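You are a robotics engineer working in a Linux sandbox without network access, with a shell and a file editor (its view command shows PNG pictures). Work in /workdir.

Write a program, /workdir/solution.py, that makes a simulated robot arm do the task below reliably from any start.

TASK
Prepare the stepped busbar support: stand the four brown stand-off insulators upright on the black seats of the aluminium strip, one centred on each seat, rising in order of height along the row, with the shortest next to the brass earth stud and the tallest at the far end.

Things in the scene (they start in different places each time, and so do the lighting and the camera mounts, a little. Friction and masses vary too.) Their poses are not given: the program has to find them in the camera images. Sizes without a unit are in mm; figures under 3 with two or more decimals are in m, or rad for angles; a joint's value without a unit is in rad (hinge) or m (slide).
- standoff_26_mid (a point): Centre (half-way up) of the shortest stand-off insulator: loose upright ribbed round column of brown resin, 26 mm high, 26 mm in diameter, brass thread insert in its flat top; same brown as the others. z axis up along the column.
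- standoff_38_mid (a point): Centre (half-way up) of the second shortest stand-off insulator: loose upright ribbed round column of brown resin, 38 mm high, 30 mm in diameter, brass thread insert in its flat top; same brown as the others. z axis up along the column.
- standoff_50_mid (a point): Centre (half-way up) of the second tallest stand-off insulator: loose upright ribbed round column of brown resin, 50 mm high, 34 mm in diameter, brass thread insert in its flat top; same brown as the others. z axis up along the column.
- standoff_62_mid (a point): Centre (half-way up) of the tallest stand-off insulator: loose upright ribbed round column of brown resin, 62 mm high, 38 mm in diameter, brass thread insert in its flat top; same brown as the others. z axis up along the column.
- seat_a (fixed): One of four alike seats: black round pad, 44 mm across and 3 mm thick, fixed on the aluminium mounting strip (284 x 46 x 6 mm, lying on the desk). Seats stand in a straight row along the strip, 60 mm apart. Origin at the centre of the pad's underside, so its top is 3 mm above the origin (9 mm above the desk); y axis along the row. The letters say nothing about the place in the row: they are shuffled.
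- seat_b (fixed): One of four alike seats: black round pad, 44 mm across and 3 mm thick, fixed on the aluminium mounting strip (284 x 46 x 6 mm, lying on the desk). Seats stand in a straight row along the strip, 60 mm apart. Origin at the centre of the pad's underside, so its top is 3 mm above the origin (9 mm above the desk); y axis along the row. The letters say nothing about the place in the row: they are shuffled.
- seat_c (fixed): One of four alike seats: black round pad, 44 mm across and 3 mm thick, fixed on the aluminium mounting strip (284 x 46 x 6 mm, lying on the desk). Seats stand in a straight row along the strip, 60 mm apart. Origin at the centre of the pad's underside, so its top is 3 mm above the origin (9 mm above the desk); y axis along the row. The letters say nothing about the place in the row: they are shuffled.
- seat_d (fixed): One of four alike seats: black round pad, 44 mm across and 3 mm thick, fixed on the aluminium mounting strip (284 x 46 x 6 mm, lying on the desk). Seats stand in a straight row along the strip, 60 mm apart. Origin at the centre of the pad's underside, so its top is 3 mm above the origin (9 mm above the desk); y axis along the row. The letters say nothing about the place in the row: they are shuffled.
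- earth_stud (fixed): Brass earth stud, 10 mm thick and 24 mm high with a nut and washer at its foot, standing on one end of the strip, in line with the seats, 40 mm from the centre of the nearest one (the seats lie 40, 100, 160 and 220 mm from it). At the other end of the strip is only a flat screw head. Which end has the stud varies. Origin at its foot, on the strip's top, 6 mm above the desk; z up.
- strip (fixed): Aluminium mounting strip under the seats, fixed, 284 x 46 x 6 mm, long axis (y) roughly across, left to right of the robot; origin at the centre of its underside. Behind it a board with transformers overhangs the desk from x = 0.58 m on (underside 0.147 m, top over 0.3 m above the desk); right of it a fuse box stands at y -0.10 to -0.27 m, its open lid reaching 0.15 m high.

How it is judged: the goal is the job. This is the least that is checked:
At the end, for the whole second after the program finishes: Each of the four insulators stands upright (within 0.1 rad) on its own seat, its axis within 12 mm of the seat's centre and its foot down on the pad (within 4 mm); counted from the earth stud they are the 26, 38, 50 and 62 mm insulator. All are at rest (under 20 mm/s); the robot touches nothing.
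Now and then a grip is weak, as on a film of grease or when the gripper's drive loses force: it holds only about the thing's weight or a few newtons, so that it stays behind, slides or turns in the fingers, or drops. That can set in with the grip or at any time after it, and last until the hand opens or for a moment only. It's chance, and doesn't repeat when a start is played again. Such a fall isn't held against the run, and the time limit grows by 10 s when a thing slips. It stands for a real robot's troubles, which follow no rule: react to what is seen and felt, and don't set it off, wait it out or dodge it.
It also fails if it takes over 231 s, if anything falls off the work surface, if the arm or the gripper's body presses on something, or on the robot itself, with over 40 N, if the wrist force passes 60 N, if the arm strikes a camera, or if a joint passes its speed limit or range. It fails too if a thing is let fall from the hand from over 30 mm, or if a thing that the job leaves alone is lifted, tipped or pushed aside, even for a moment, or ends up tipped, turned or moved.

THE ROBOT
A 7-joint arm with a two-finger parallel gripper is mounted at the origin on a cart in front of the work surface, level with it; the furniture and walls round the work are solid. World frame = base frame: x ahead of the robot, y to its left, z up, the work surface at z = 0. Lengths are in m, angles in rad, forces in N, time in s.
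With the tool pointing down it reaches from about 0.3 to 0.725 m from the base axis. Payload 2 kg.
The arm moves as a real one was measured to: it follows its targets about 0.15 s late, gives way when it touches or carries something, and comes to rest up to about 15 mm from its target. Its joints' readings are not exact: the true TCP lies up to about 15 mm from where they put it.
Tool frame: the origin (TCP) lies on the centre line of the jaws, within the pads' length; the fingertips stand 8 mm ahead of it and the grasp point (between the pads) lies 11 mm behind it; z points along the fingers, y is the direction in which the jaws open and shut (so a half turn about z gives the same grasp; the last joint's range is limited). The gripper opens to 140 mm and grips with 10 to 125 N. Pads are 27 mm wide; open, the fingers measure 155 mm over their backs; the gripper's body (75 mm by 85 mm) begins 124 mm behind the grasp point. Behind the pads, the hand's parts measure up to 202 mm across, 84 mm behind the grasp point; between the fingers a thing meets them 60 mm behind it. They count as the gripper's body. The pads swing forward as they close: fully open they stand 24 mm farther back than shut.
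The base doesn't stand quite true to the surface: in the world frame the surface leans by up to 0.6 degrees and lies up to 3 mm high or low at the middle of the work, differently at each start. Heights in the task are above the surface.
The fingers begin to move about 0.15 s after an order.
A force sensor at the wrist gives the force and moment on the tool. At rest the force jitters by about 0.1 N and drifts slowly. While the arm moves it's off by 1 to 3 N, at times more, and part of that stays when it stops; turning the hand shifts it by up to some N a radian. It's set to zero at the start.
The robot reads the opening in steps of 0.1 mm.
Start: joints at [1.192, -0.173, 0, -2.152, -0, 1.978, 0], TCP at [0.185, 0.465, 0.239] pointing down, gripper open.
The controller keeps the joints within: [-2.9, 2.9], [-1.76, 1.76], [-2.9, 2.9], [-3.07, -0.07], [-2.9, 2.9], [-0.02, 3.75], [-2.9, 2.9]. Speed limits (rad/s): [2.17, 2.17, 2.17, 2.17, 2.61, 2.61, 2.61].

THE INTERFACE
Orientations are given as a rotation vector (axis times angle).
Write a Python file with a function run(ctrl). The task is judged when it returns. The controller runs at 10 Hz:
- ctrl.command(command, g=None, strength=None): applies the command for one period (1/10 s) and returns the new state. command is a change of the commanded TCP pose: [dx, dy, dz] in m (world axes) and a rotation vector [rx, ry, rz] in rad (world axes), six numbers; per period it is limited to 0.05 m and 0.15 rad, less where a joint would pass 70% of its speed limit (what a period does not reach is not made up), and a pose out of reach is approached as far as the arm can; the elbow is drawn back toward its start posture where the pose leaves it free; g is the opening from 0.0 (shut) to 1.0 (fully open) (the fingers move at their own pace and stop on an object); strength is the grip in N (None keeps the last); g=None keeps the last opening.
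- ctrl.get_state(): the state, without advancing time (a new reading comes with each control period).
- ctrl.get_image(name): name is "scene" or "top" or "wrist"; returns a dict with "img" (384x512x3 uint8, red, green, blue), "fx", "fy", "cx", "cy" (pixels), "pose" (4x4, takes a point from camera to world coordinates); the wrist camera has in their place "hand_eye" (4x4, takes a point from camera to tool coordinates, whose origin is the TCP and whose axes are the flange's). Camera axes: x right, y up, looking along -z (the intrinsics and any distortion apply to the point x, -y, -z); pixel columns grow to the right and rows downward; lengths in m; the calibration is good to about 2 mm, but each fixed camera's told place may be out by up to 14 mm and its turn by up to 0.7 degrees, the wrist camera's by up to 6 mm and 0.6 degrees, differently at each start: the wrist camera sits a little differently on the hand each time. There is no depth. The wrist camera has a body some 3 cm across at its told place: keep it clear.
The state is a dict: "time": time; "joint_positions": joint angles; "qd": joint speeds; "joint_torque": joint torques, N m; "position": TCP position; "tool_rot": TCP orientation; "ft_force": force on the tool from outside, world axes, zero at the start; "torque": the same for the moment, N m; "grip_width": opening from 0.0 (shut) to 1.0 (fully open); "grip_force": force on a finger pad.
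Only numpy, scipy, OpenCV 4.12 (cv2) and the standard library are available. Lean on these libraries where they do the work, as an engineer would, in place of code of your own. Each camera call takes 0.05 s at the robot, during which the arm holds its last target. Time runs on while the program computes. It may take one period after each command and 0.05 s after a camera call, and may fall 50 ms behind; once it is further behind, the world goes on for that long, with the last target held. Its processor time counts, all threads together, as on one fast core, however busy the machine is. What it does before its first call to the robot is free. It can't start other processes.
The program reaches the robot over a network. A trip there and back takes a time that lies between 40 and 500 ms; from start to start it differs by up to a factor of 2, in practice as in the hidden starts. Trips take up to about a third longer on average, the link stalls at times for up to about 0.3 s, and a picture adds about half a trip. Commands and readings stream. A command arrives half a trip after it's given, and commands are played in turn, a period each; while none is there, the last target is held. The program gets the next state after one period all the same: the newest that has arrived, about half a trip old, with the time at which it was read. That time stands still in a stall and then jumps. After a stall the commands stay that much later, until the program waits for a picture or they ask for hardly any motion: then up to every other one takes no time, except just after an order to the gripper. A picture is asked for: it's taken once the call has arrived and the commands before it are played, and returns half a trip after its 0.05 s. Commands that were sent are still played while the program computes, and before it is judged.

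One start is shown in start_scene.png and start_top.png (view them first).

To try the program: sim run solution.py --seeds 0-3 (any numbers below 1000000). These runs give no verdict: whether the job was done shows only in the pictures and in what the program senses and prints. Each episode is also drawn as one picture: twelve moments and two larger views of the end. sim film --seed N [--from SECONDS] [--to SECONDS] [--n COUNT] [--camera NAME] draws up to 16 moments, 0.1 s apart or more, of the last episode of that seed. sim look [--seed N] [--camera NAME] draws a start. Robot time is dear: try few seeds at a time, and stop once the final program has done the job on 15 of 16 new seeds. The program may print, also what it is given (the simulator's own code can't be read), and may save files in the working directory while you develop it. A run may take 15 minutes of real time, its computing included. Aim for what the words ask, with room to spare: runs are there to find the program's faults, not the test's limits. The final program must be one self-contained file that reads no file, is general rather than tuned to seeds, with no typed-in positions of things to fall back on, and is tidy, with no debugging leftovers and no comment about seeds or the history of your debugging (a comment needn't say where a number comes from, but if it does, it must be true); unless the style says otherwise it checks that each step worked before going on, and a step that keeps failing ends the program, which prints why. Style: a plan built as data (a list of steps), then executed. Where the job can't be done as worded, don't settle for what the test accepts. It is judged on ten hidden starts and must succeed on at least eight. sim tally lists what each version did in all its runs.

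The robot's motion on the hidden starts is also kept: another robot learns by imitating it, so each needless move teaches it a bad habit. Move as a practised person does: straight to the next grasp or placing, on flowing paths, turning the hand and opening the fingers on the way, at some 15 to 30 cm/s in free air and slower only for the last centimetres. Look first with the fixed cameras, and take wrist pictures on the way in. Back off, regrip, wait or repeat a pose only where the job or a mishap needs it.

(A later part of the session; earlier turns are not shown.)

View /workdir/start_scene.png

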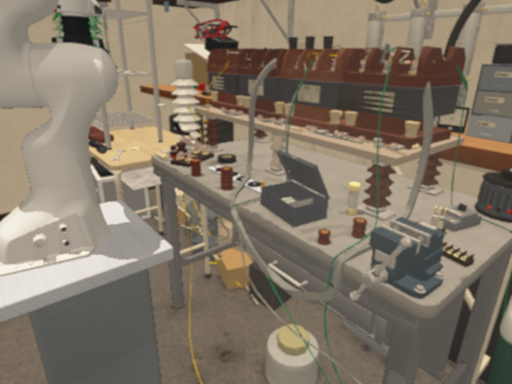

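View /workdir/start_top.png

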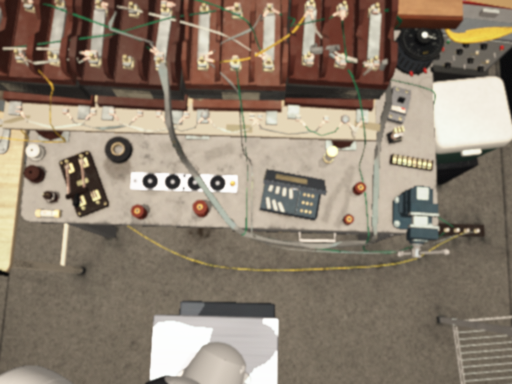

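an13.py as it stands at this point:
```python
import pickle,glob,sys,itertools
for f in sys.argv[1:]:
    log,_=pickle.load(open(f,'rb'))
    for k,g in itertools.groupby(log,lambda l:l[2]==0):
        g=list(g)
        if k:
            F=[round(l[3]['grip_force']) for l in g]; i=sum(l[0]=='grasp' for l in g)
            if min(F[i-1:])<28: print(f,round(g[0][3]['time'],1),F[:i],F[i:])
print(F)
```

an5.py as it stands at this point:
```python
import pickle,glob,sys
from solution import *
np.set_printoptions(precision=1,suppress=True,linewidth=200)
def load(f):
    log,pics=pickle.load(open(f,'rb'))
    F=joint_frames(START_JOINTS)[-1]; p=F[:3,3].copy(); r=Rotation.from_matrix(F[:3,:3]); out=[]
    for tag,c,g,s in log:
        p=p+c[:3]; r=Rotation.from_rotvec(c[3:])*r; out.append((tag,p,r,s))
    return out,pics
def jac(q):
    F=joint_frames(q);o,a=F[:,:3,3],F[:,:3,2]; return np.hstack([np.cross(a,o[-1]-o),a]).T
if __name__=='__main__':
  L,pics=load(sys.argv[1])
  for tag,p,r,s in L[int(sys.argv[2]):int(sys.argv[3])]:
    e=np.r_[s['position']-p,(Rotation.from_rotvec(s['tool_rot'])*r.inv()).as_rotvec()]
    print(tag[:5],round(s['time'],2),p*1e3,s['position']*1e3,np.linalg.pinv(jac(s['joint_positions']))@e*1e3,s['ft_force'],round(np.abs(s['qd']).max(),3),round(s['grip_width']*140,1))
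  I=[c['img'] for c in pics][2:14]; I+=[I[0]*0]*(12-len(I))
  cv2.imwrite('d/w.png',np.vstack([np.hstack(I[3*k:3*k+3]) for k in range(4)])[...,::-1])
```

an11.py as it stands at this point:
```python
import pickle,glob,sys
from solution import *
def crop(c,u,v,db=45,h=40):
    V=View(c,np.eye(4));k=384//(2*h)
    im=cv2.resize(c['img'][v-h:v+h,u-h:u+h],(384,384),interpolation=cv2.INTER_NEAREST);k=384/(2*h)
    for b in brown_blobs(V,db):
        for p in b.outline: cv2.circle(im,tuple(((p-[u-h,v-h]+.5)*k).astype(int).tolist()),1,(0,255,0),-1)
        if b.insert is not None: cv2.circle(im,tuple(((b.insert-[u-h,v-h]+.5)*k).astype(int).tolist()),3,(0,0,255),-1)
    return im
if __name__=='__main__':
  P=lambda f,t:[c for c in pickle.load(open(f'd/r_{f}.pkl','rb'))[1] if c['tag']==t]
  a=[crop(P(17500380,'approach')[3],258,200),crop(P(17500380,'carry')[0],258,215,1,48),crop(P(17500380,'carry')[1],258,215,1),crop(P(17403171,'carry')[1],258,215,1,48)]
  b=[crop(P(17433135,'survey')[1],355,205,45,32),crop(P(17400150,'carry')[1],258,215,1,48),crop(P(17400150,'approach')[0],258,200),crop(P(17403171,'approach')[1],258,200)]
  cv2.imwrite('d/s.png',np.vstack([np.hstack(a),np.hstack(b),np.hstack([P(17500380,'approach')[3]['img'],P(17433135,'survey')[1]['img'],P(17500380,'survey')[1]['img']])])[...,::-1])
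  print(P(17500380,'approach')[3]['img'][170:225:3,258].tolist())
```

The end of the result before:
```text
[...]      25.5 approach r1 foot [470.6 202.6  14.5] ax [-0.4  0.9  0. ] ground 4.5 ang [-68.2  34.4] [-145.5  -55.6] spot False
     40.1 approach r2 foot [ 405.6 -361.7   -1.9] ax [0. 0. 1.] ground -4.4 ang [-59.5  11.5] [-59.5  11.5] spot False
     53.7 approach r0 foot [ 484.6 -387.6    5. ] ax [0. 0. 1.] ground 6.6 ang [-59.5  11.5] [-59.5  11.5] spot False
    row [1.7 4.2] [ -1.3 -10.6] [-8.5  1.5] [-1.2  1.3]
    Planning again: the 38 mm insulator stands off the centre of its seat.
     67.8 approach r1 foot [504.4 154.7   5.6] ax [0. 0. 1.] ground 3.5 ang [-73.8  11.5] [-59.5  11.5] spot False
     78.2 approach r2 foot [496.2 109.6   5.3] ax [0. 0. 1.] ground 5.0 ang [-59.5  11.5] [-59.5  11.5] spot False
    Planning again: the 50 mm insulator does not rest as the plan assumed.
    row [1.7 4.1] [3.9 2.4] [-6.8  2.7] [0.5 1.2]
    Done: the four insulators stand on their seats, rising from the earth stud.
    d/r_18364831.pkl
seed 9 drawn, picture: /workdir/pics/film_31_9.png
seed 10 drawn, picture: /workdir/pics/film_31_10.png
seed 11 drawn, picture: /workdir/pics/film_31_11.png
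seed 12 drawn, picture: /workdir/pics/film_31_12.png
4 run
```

```bash
cd /workdir; cat > an14.py <<'E'
import pickle,sys,cv2,numpy as np
I=[]
for a in sys.argv[1:]:
    f,t0,t1=a.split(':')
    for c in pickle.load(open(f'd/r_{f}.pkl','rb'))[1]:
        if float(t0)<c['s']['time']<float(t1) and c['n']=='wrist':
            I.append(cv2.putText(c['img'][40:340,66:450].copy(),f"{c['tag']} {c['s']['time']:.0f}",(5,20),0,.6,(0,0,255),2))
I+=[I[0]*0]*(-len(I)%4)
cv2.imwrite('d/s.png',np.vstack([np.hstack(I[k:k+4]) for k in range(0,len(I),4)])[...,::-1])
E
python3 an14.py 18330193:38:40 18347398:33:56 18440532:20:38 18440532:78:104 18364831:22:50; sim film --seed 11 --from 23 --to 36 --n 16
```

View /workdir/d/s.png

```text
picture: /workdir/pics/part_0_11.png
```

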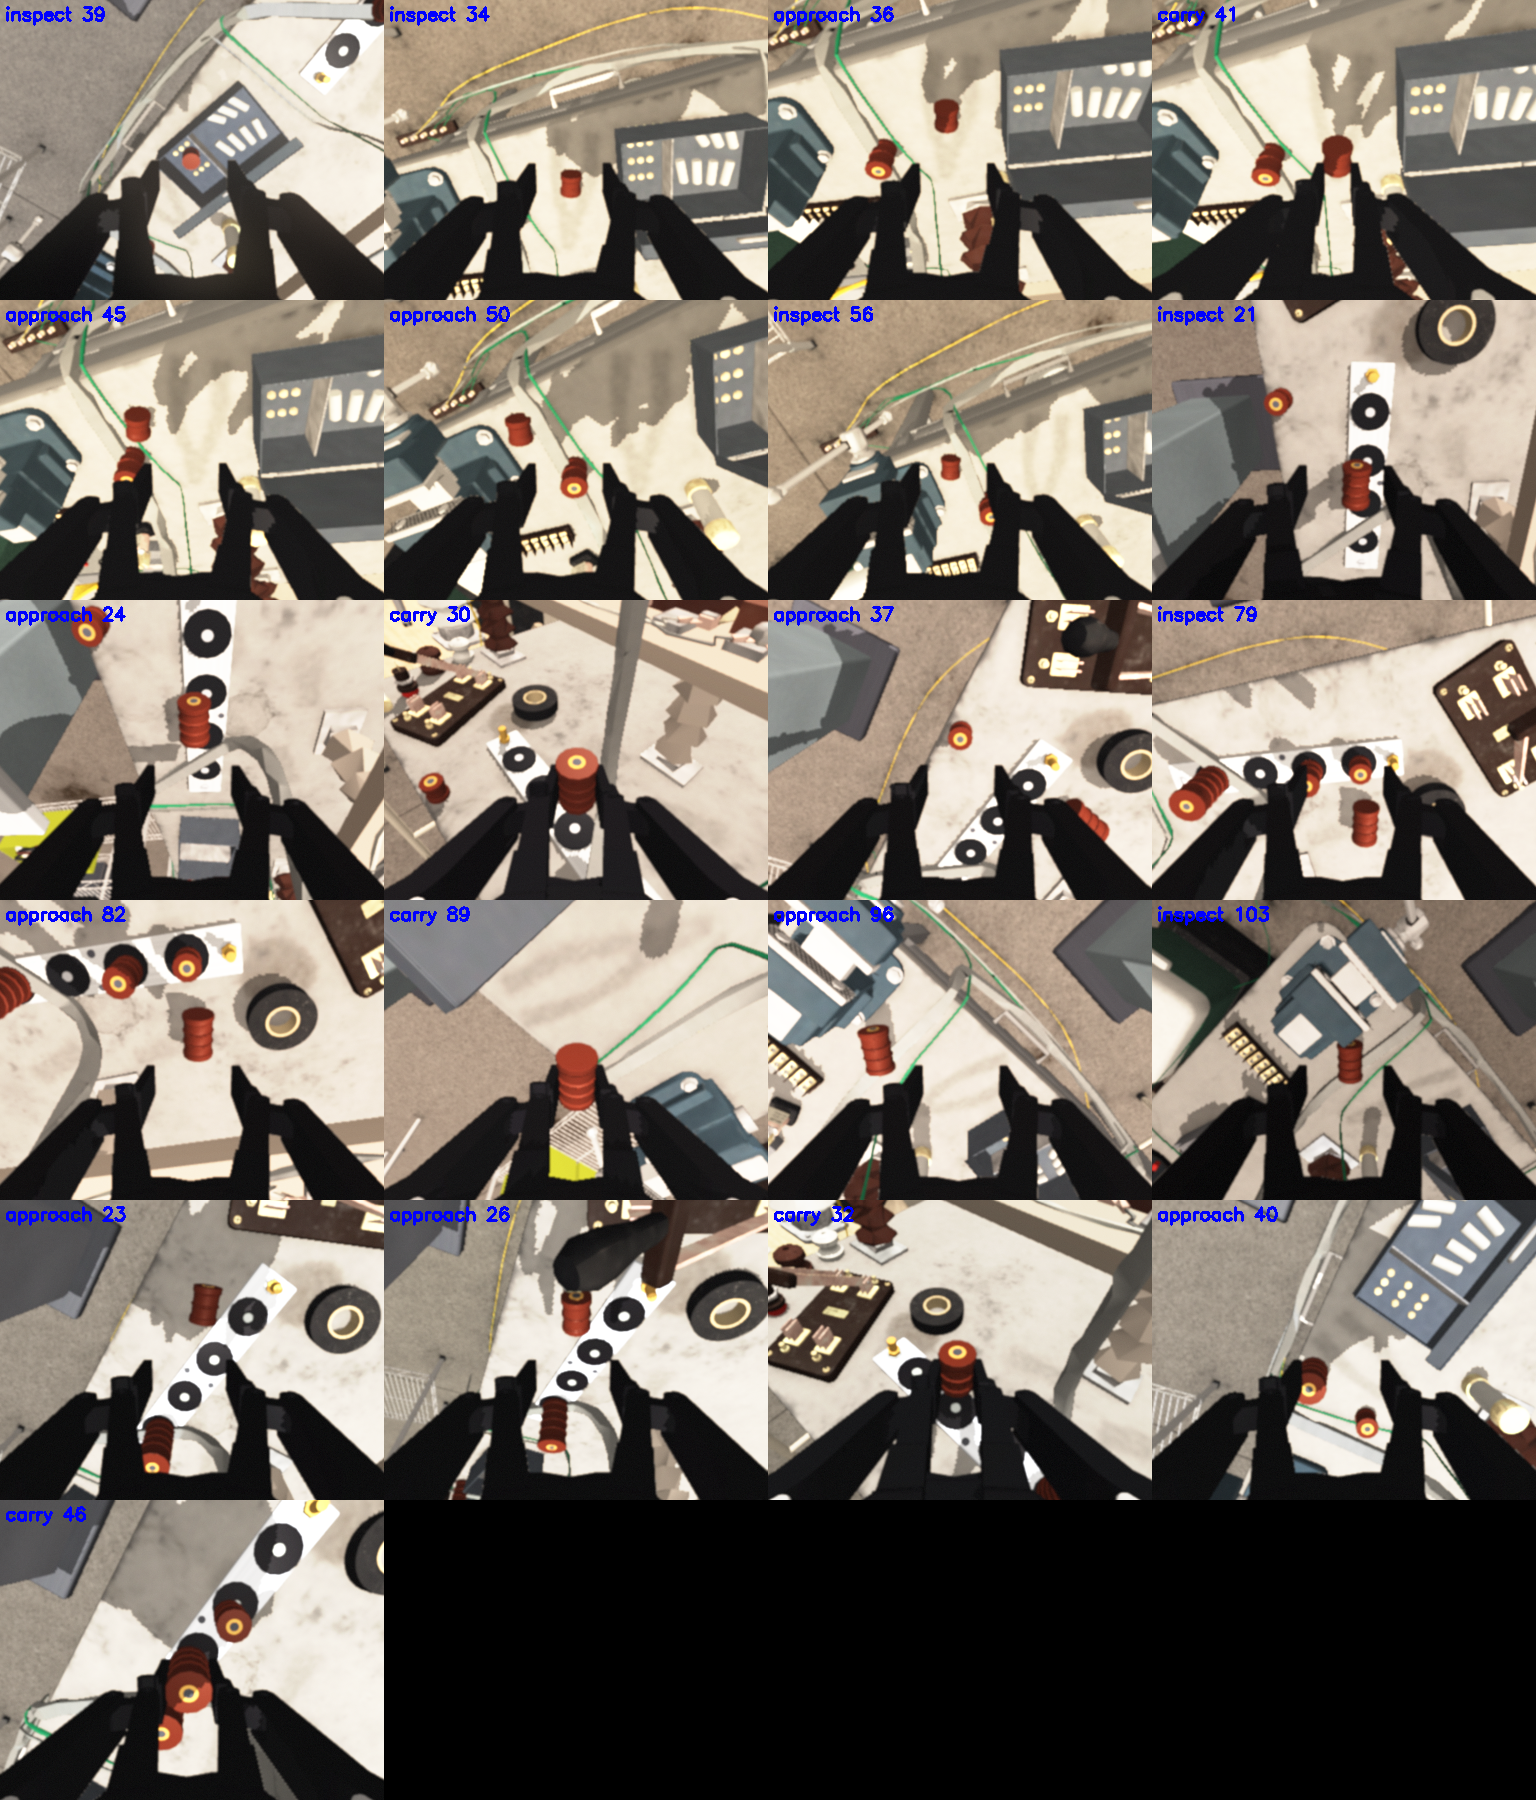

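```bash
cd /workdir; python3 an13.py d/r_18347398.pkl; cat > an15.py <<'E'
from an5 import *
for f,t0,t1 in (('18440532',25,37),('18364831',28,40)):
    L,pics=load(f'd/r_{f}.pkl')
    for i,(tag,p,r,s) in enumerate(L):
        if t0<s['time']<t1 and i%4==0:
            _,p,r,_=L[i-5]
            print(tag[:5],round(s['time'],1),s['joint_positions'],s['qd'],round(np.linalg.svd(jac(s['joint_positions']))[1][-1],3),(s['position']-p)*1e3,(Rotation.from_rotvec(s['tool_rot'])*r.inv()).as_rotvec()*100,s['ft_force'])
E
python3 an15.py
```

View /workdir/pics/part_0_11.png

```text
d/r_18347398.pkl 26.4 [] [39, 39, 0, 0, 0, 0, 0, 0, 0, 0, 0, 0, 0, 0, 0, 0, 0, 0, 0, 0, 0, 0, 0, 0, 0, 0, 0, 0, 0, 0, 0, 0, 0, 0, 0, 0, 0, 0, 0, 0, 0, 0, 0, 0, 0, 0]
d/r_18347398.pkl 37.9 [0, 0, 0, 8, 41] [40, 2, 1, 1, 1, 1, 43, 43, 43, 43, 43, 43, 43, 43, 43, 43, 43, 43, 43, 43, 43, 43, 43, 43, 43, 43, 43, 43, 43, 43, 43, 43, 43]
d/r_18347398.pkl 46.2 [0, 0, 0, 0, 0, 0] []
[0, 0, 0, 8, 39, 39, 39, 39, 39, 39, 39, 39, 39, 39, 39, 39, 39, 39, 39, 39, 39, 39, 39, 39, 39, 39, 39, 39, 39, 39, 39, 39, 39, 39, 39, 39, 39, 39, 39, 39, 39, 39, 39, 39, 39, 39, 39, 39, 39, 39, 39, 39, 39, 39, 39, 39, 39]
grasp 25.0 [ 0.6  0.4 -0.1 -2.  -0.5  2.   2.5] [ 0.   0.  -0.  -0.  -0.   0.1  0. ] 0.188 [-8.5 -0.4  2.3] [ 0.6  3.1 -0.8] [ 0.2  0.9 -0.5]
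grasp 25.4 [ 0.6  0.4 -0.1 -2.  -0.5  2.   2.5] [ 0.  0. -0. -0.  0. -0. -0.] 0.188 [-3.3 -2.8  4.1] [-0.6  1.7  0.5] [-0.1  0.  -0.2]
carry 25.8 [ 0.6  0.4 -0.1 -2.  -0.5  2.   2.5] [ 0.  0. -0.  0.  0.  0.  0.] 0.188 [ 0.9 -5.8  6. ] [-2.   0.   0.7] [0.8 0.5 4.1]
carry 26.2 [ 0.6  0.4 -0.1 -2.  -0.5  2.   2.5] [ 0.  0. -0.  0.  0.  0. -0.] 0.187 [ 0.4 -5.3  6.1] [-2.1 -0.8 -0.7] [0.  0.2 2.3]
carry 26.6 [ 0.6  0.4 -0.1 -2.  -0.5  2.   2.5] [-0.  -0.2 -0.1  0.   0.2  0.  -0.2] 0.187 [  0.1  -5.7 -11.8] [-6.9  0.6  0.9] [-1.1  0.1 -1.4]
carry 27.0 [ 0.5  0.3 -0.1 -2.1 -0.3  2.1  2.4] [-0.3 -0.4 -0.  -0.4  0.5  0.5 -0.3] 0.192 [ 4.2 -9.4 -3.3] [-12.3   3.6   2.5] [ 1.2  0.9 -0.4]
carry 27.4 [ 0.4  0.1 -0.1 -2.3 -0.1  2.3  2.2] [-0.3 -0.4 -0.  -0.5  0.7  0.5 -0.5] 0.203 [-0.2 -7.2 -7.8] [-11.    6.3   3. ] [ 0.7  0.4 -0.7]
carry 27.8 [ 0.3  0.  -0.2 -2.5  0.3  2.5  1.9] [-0.1 -0.3 -0.1 -0.5  1.2  0.4 -0.9] 0.205 [ -2.1  -1.6 -10.5] [-9.1  8.2  4.1] [-0.1 -0.2  0.4]
carry 28.2 [ 0.3 -0.1 -0.2 -2.6  0.9  2.7  1.4] [-0.  -0.1 -0.2 -0.3  1.6  0.1 -1.4] 0.131 [ -3.    0.4 -12.3] [-6.7  8.5  3.7] [-0.1 -0.1 -0.2]
carry 28.6 [ 0.3 -0.1 -0.3 -2.7  1.5  2.6  0.9] [-0.1 -0.  -0.3 -0.2  1.2 -0.5 -1.3] 0.125 [-12.   -1.8 -21. ] [-9.6 11.3  3.1] [-1.1  0.8 -1.5]
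set_d 29.8 [ 0.1 -0.  -0.3 -2.7  1.7  2.4  0.5] [-0.  0.  0.  0. -0.  0. -0.] 0.15 [-3.1 -4.2 -7. ] [-2.   2.1 -1.1] [-0.2 -0.2 -0.6]
set_d 30.1 [ 0.1 -0.  -0.3 -2.7  1.7  2.4  0.5] [-0. -0. -0. -0.  0.  0. -0.] 0.15 [-2.8 -2.3 -3. ] [-1.   2.  -2.2] [-0.4 -0.2 -0.4]
set_d 30.6 [ 0.1 -0.  -0.3 -2.7  1.8  2.3  0.5] [-0.1  0.3  0.1  0.   0.4 -0.2 -0.3] 0.155 [-14.8   3.2   6.6] [-2.1  3.6  2.3] [-0.1  0.6  0.1]
set_d 30.9 [ 0.   0.1 -0.3 -2.7  1.9  2.3  0.4] [-0.1  0.2  0.1  0.1  0.1 -0.1 -0.1] 0.168 [-10.3   0.4  -0.5] [-1.   3.5  0.3] [-0.5 -0.4 -1.2]
set_d 31.4 [-0.   0.1 -0.2 -2.7  1.9  2.3  0.4] [-0.1  0.   0.1 -0.   0.   0.  -0. ] 0.172 [-8.6 -0.  -2.8] [-1.2  3.4  0.4] [-0.5 -0.1 -0.2]
set_d 31.8 [-0.   0.1 -0.2 -2.7  1.9  2.3  0.4] [-0.1  0.   0.1  0.   0.  -0.  -0. ] 0.173 [-9.  -0.1 -2.5] [-1.3  3.4  0.4] [-0.3  0.2 -0. ]
set_d 32.1 [-0.1  0.1 -0.2 -2.7  1.9  2.3  0.4] [-0.1  0.   0.1  0.   0.  -0.  -0. ] 0.175 [-7.9  0.4  0. ] [-0.9  2.9  0.4] [-0.6 -0.4  1.9]
relea 32.5 [-0.1  0.2 -0.1 -2.7  1.9  2.3  0.3] [-0.1  0.   0.1  0.   0.  -0.  -0. ] 0.177 [-6.5  1.   4. ] [-0.4  2.2  0.3] [-1.4 -0.2  3.2]
relea 32.9 [-0.1  0.2 -0.1 -2.7  1.9  2.3  0.3] [-0.1  0.   0.1  0.   0.  -0.  -0. ] 0.178 [-5.1  1.9  7.2] [0.3 1.5 0.2] [-1.4 -0.1  5.8]
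appro 33.4 [-0.2  0.2 -0.1 -2.7  1.9  2.3  0.3] [-0.  0.  0.  0.  0.  0. -0.] 0.18 [-4.4  4.8  4.2] [1.8 1.  0.3] [-0.3  0.1  0.1]
appro 33.8 [-0.2  0.2 -0.1 -2.7  1.9  2.3  0.3] [-0. -0.  0.  0. -0.  0.  0.] 0.179 [2.  2.  0.3] [ 1.1 -1.7 -0.9] [-0.3 -0.4  1.3]
appro 34.1 [-0.2  0.1 -0.1 -2.7  1.7  2.3  0.5] [ 0.  -0.5  0.1  0.1 -1.2  0.3  1. ] 0.171 [  7.9   2.2 -16.1] [ 6.6 -4.7 -5.6] [-1.2 -0.4 -2. ]
appro 34.5 [-0.2 -0.1  0.  -2.6  1.2  2.4  0.9] [ 0.1 -0.1  0.2  0.2 -1.3  0.   0.9] 0.179 [5.9 1.5 1.4] [ 9.1 -4.  -6.4] [-0.2  0.5  2. ]
appro 34.9 [-0.1 -0.1  0.1 -2.5  0.8  2.4  1.2] [ 0.2 -0.   0.2  0.1 -1.1 -0.1  0.6] 0.217 [14.1  2.8  4.4] [ 9.3 -4.1 -9.7] [ 0.9 -0.   0.2]
appro 35.4 [-0.  -0.1  0.2 -2.5  0.4  2.4  1.4] [ 0.2  0.   0.2  0.1 -0.9 -0.1  0.4] 0.212 [ 3.3  2.8 -0.3] [ 8.3 -1.2 -7.4] [ 0.3 -0.9 -0.9]
appro 35.8 [ 0.1 -0.1  0.2 -2.4  0.   2.4  1.6] [ 0.2  0.   0.2 -0.  -0.8 -0.   0.4] 0.204 [ 0.9  3.6 -2.9] [ 8.9  1.5 -7.2] [0.1 0.3 1.6]
appro 36.1 [ 0.2 -0.1  0.3 -2.4 -0.2  2.3  1.8] [ 0.3  0.   0.2 -0.1 -0.2 -0.   0.4] 0.193 [10.6 -4.3 -0.6] [ 3.2  0.9 -0.2] [-0.6  0.2 -0. ]
carry 28.1 [ 0.8  0.4 -0.  -2.1 -0.7  2.2  2.4] [ 0.  0. -0. -0.  0. -0. -0.] 0.2 [ 4.4 -1.5 11.6] [-0.8 -2.4 -0. ] [0.3 1.7 6.9]
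carry 28.5 [ 0.8  0.4 -0.  -2.1 -0.7  2.2  2.4] [ 0.  -0.  -0.1  0.   0.1 -0.  -0.1] 0.199 [ 8.9  8.1 -5.8] [ 0.4 -3.7  2.5] [-0.5  2.   6.6]
carry 28.9 [ 0.8  0.3 -0.1 -2.1 -0.5  2.1  2.3] [-0.2 -0.3 -0.   0.   0.6  0.1 -0.3] 0.197 [ -0.8 -11.4 -10.3] [-15.2  -2.6   8.7] [-1.4  1.   0.2]
carry 29.3 [ 0.6  0.2 -0.1 -2.2 -0.3  2.2  2.2] [-0.3 -0.2 -0.  -0.2  0.7  0.3 -0.2] 0.197 [ 2.  -8.6 -7.8] [-15.7   1.3   9.6] [ 1.1 -0.3 -0.1]
carry 29.7 [ 0.5  0.1 -0.1 -2.3  0.   2.4  2.1] [-0.2 -0.3 -0.  -0.4  0.8  0.5 -0.3] 0.205 [ -1.3  -4.2 -10.7] [-14.7   5.4  10.4] [ 0.2  0.4 -0.8]
carry 30.1 [ 0.5 -0.  -0.1 -2.5  0.4  2.6  2. ] [-0.1 -0.3 -0.  -0.5  1.2  0.6 -0.6] 0.193 [ -1.9   2.5 -11.5] [-12.    8.4  11.1] [ 0.   0.4 -0.9]
carry 30.5 [ 0.5 -0.1 -0.2 -2.6  1.   2.8  1.6] [ 0.2 -0.1 -0.1 -0.3  1.8  0.4 -1.2] 0.101 [ 1.3  6.7 -7.5] [-9.6  9.6 12.5] [-0.5 -0.5  0.5]
carry 30.9 [ 0.6 -0.1 -0.2 -2.7  1.7  2.9  1. ] [ 0.  -0.  -0.1 -0.   1.7  0.  -1.6] 0.089 [-14.3   2.2 -18.4] [-14.9  18.9  15.8] [ 0.6  0.4 -1.3]
set_d 32.2 [ 0.4 -0.1 -0.2 -2.7  2.3  2.7  0.5] [-0.  0.  0.  0. -0.  0. -0.] 0.125 [-4.6 -3.4 -8.1] [-9.9  9.5  6.9] [ 0.  -0.   0.3]
set_d 32.6 [ 0.4 -0.1 -0.2 -2.7  2.3  2.7  0.5] [ 0.  0.  0. -0. -0.  0.  0.] 0.125 [-5.4 -1.3 -4.1] [-10.9   8.3   8.9] [ 0.5 -0.1  0.2]
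set_d 33.0 [ 0.4 -0.1 -0.2 -2.7  2.3  2.7  0.4] [-0.1  0.1  0.1 -0.   0.9 -0.3 -0.7] 0.132 [-19.4   6.8  -4. ] [-13.4  17.2  17. ] [-0.1  0.5  1. ]
set_d 33.4 [ 0.3 -0.  -0.1 -2.8  2.7  2.5  0.1] [-0.1  0.2  0.  -0.2  0.2 -0.4 -0.3] 0.166 [-4.1  4.2  9.3] [-8.9 10.9  9.6] [-1.1  0.5 -0.2]
set_d 33.8 [ 0.3  0.1 -0.1 -2.8  2.7  2.4  0.1] [-0.   0.1  0.   0.   0.  -0.1 -0. ] 0.171 [-11.2   3.1  -1.8] [-9.1 10.6  9.8] [ 0.6 -0.5 -0.2]
set_d 34.2 [ 0.3  0.1 -0.1 -2.8  2.7  2.4  0.1] [-0.  0.  0. -0.  0. -0. -0.] 0.172 [-10.1   3.2  -0.4] [-9.2 10.7  9.9] [-2.1 -0.8  3. ]
relea 34.6 [ 0.3  0.1 -0.1 -2.8  2.7  2.4  0.1] [-0.  0.  0. -0.  0. -0. -0.] 0.172 [-10.1   3.4   3.4] [-9.  10.3  9.9] [-5.6 -2.1  6.8]
relea 35.0 [ 0.3  0.1 -0.1 -2.8  2.7  2.4  0.1] [-0.   0.   0.   0.  -0.  -0.1 -0. ] 0.173 [-7.1  1.7  5. ] [-8.6  9.2  9.2] [-5.1 -2.6  9.8]
appro 35.4 [ 0.3  0.1 -0.1 -2.8  2.7  2.4  0.1] [-0. -0.  0. -0. -0. -0.  0.] 0.173 [-4.2  1.7  8.1] [-7.9  8.2  8.7] [-6.1 -3.7 10.2]
appro 35.8 [ 0.3  0.1 -0.1 -2.8  2.7  2.4  0.1] [-0. -0.  0.  0. -0.  0. -0.] 0.173 [ 4.4  0.6 -1.7] [-9.   4.   8.5] [-4.1 -2.8 10.4]
appro 36.2 [ 0.3 -0.  -0.1 -2.8  2.6  2.5  0.2] [-0.1 -0.9  0.  -0.  -0.9  0.9  0.8] 0.155 [  8.4  29.  -56.2] [-7.   6.2  5.8] [0.8 2.6 0.7]
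appro 36.6 [ 0.3 -0.3 -0.2 -2.8  1.9  2.7  0.7] [-0.  -0.3 -0.3 -0.1 -1.8 -0.   1.2] 0.099 [ 14.1  33.3 -31.3] [-4.9 -2.1 -6.1] [ 1.1 -0.9 -0.1]
appro 37.0 [ 0.2 -0.4 -0.3 -2.8  1.2  2.6  1.1] [-0.5 -0.  -0.1  0.2 -1.8 -0.6  0.9] 0.104 [ 21.2  57.6 -27.5] [ -0.3  -8.7 -11.3] [0.  1.2 0.4]
appro 37.4 [ 0.  -0.4 -0.3 -2.7  0.7  2.4  1.3] [-0.2  0.2 -0.   0.5 -0.9 -0.6  0. ] 0.166 [ 14.7  61.6 -15.9] [  5.2  -8.5 -15.6] [0.1 0.1 1. ]
appro 37.8 [-0.  -0.3 -0.3 -2.5  0.4  2.2  1.2] [-0.1  0.2  0.1  0.4 -0.6 -0.3 -0.2] 0.196 [ 13.4  65.9 -20.2] [  6.7  -7.  -15.4] [-0.2  0.1  0.2]
appro 38.2 [-0.1 -0.2 -0.3 -2.4  0.2  2.1  1.1] [-0.1  0.   0.1  0.1 -0.6 -0.  -0.4] 0.202 [  2.5  71.  -24.7] [  8.2  -2.2 -12.8] [0.5 0.2 0.2]
appro 38.6 [-0.1 -0.2 -0.2 -2.4 -0.   2.2  1. ] [-0.2 -0.   0.  -0.  -0.4  0.2 -0.5] 0.204 [  7.2  72.8 -22.3] [  6.9  -0.  -10.7] [0.2 1.2 2. ]
appro 39.0 [-0.2 -0.2 -0.3 -2.4 -0.1  2.3  0.7] [-0.3  0.1 -0.2 -0.   0.   0.2 -0.7] 0.202 [ 2.  70.9 -5.7] [-2.1  0.6  0. ] [ 0.4 -0.6  0.6]
```

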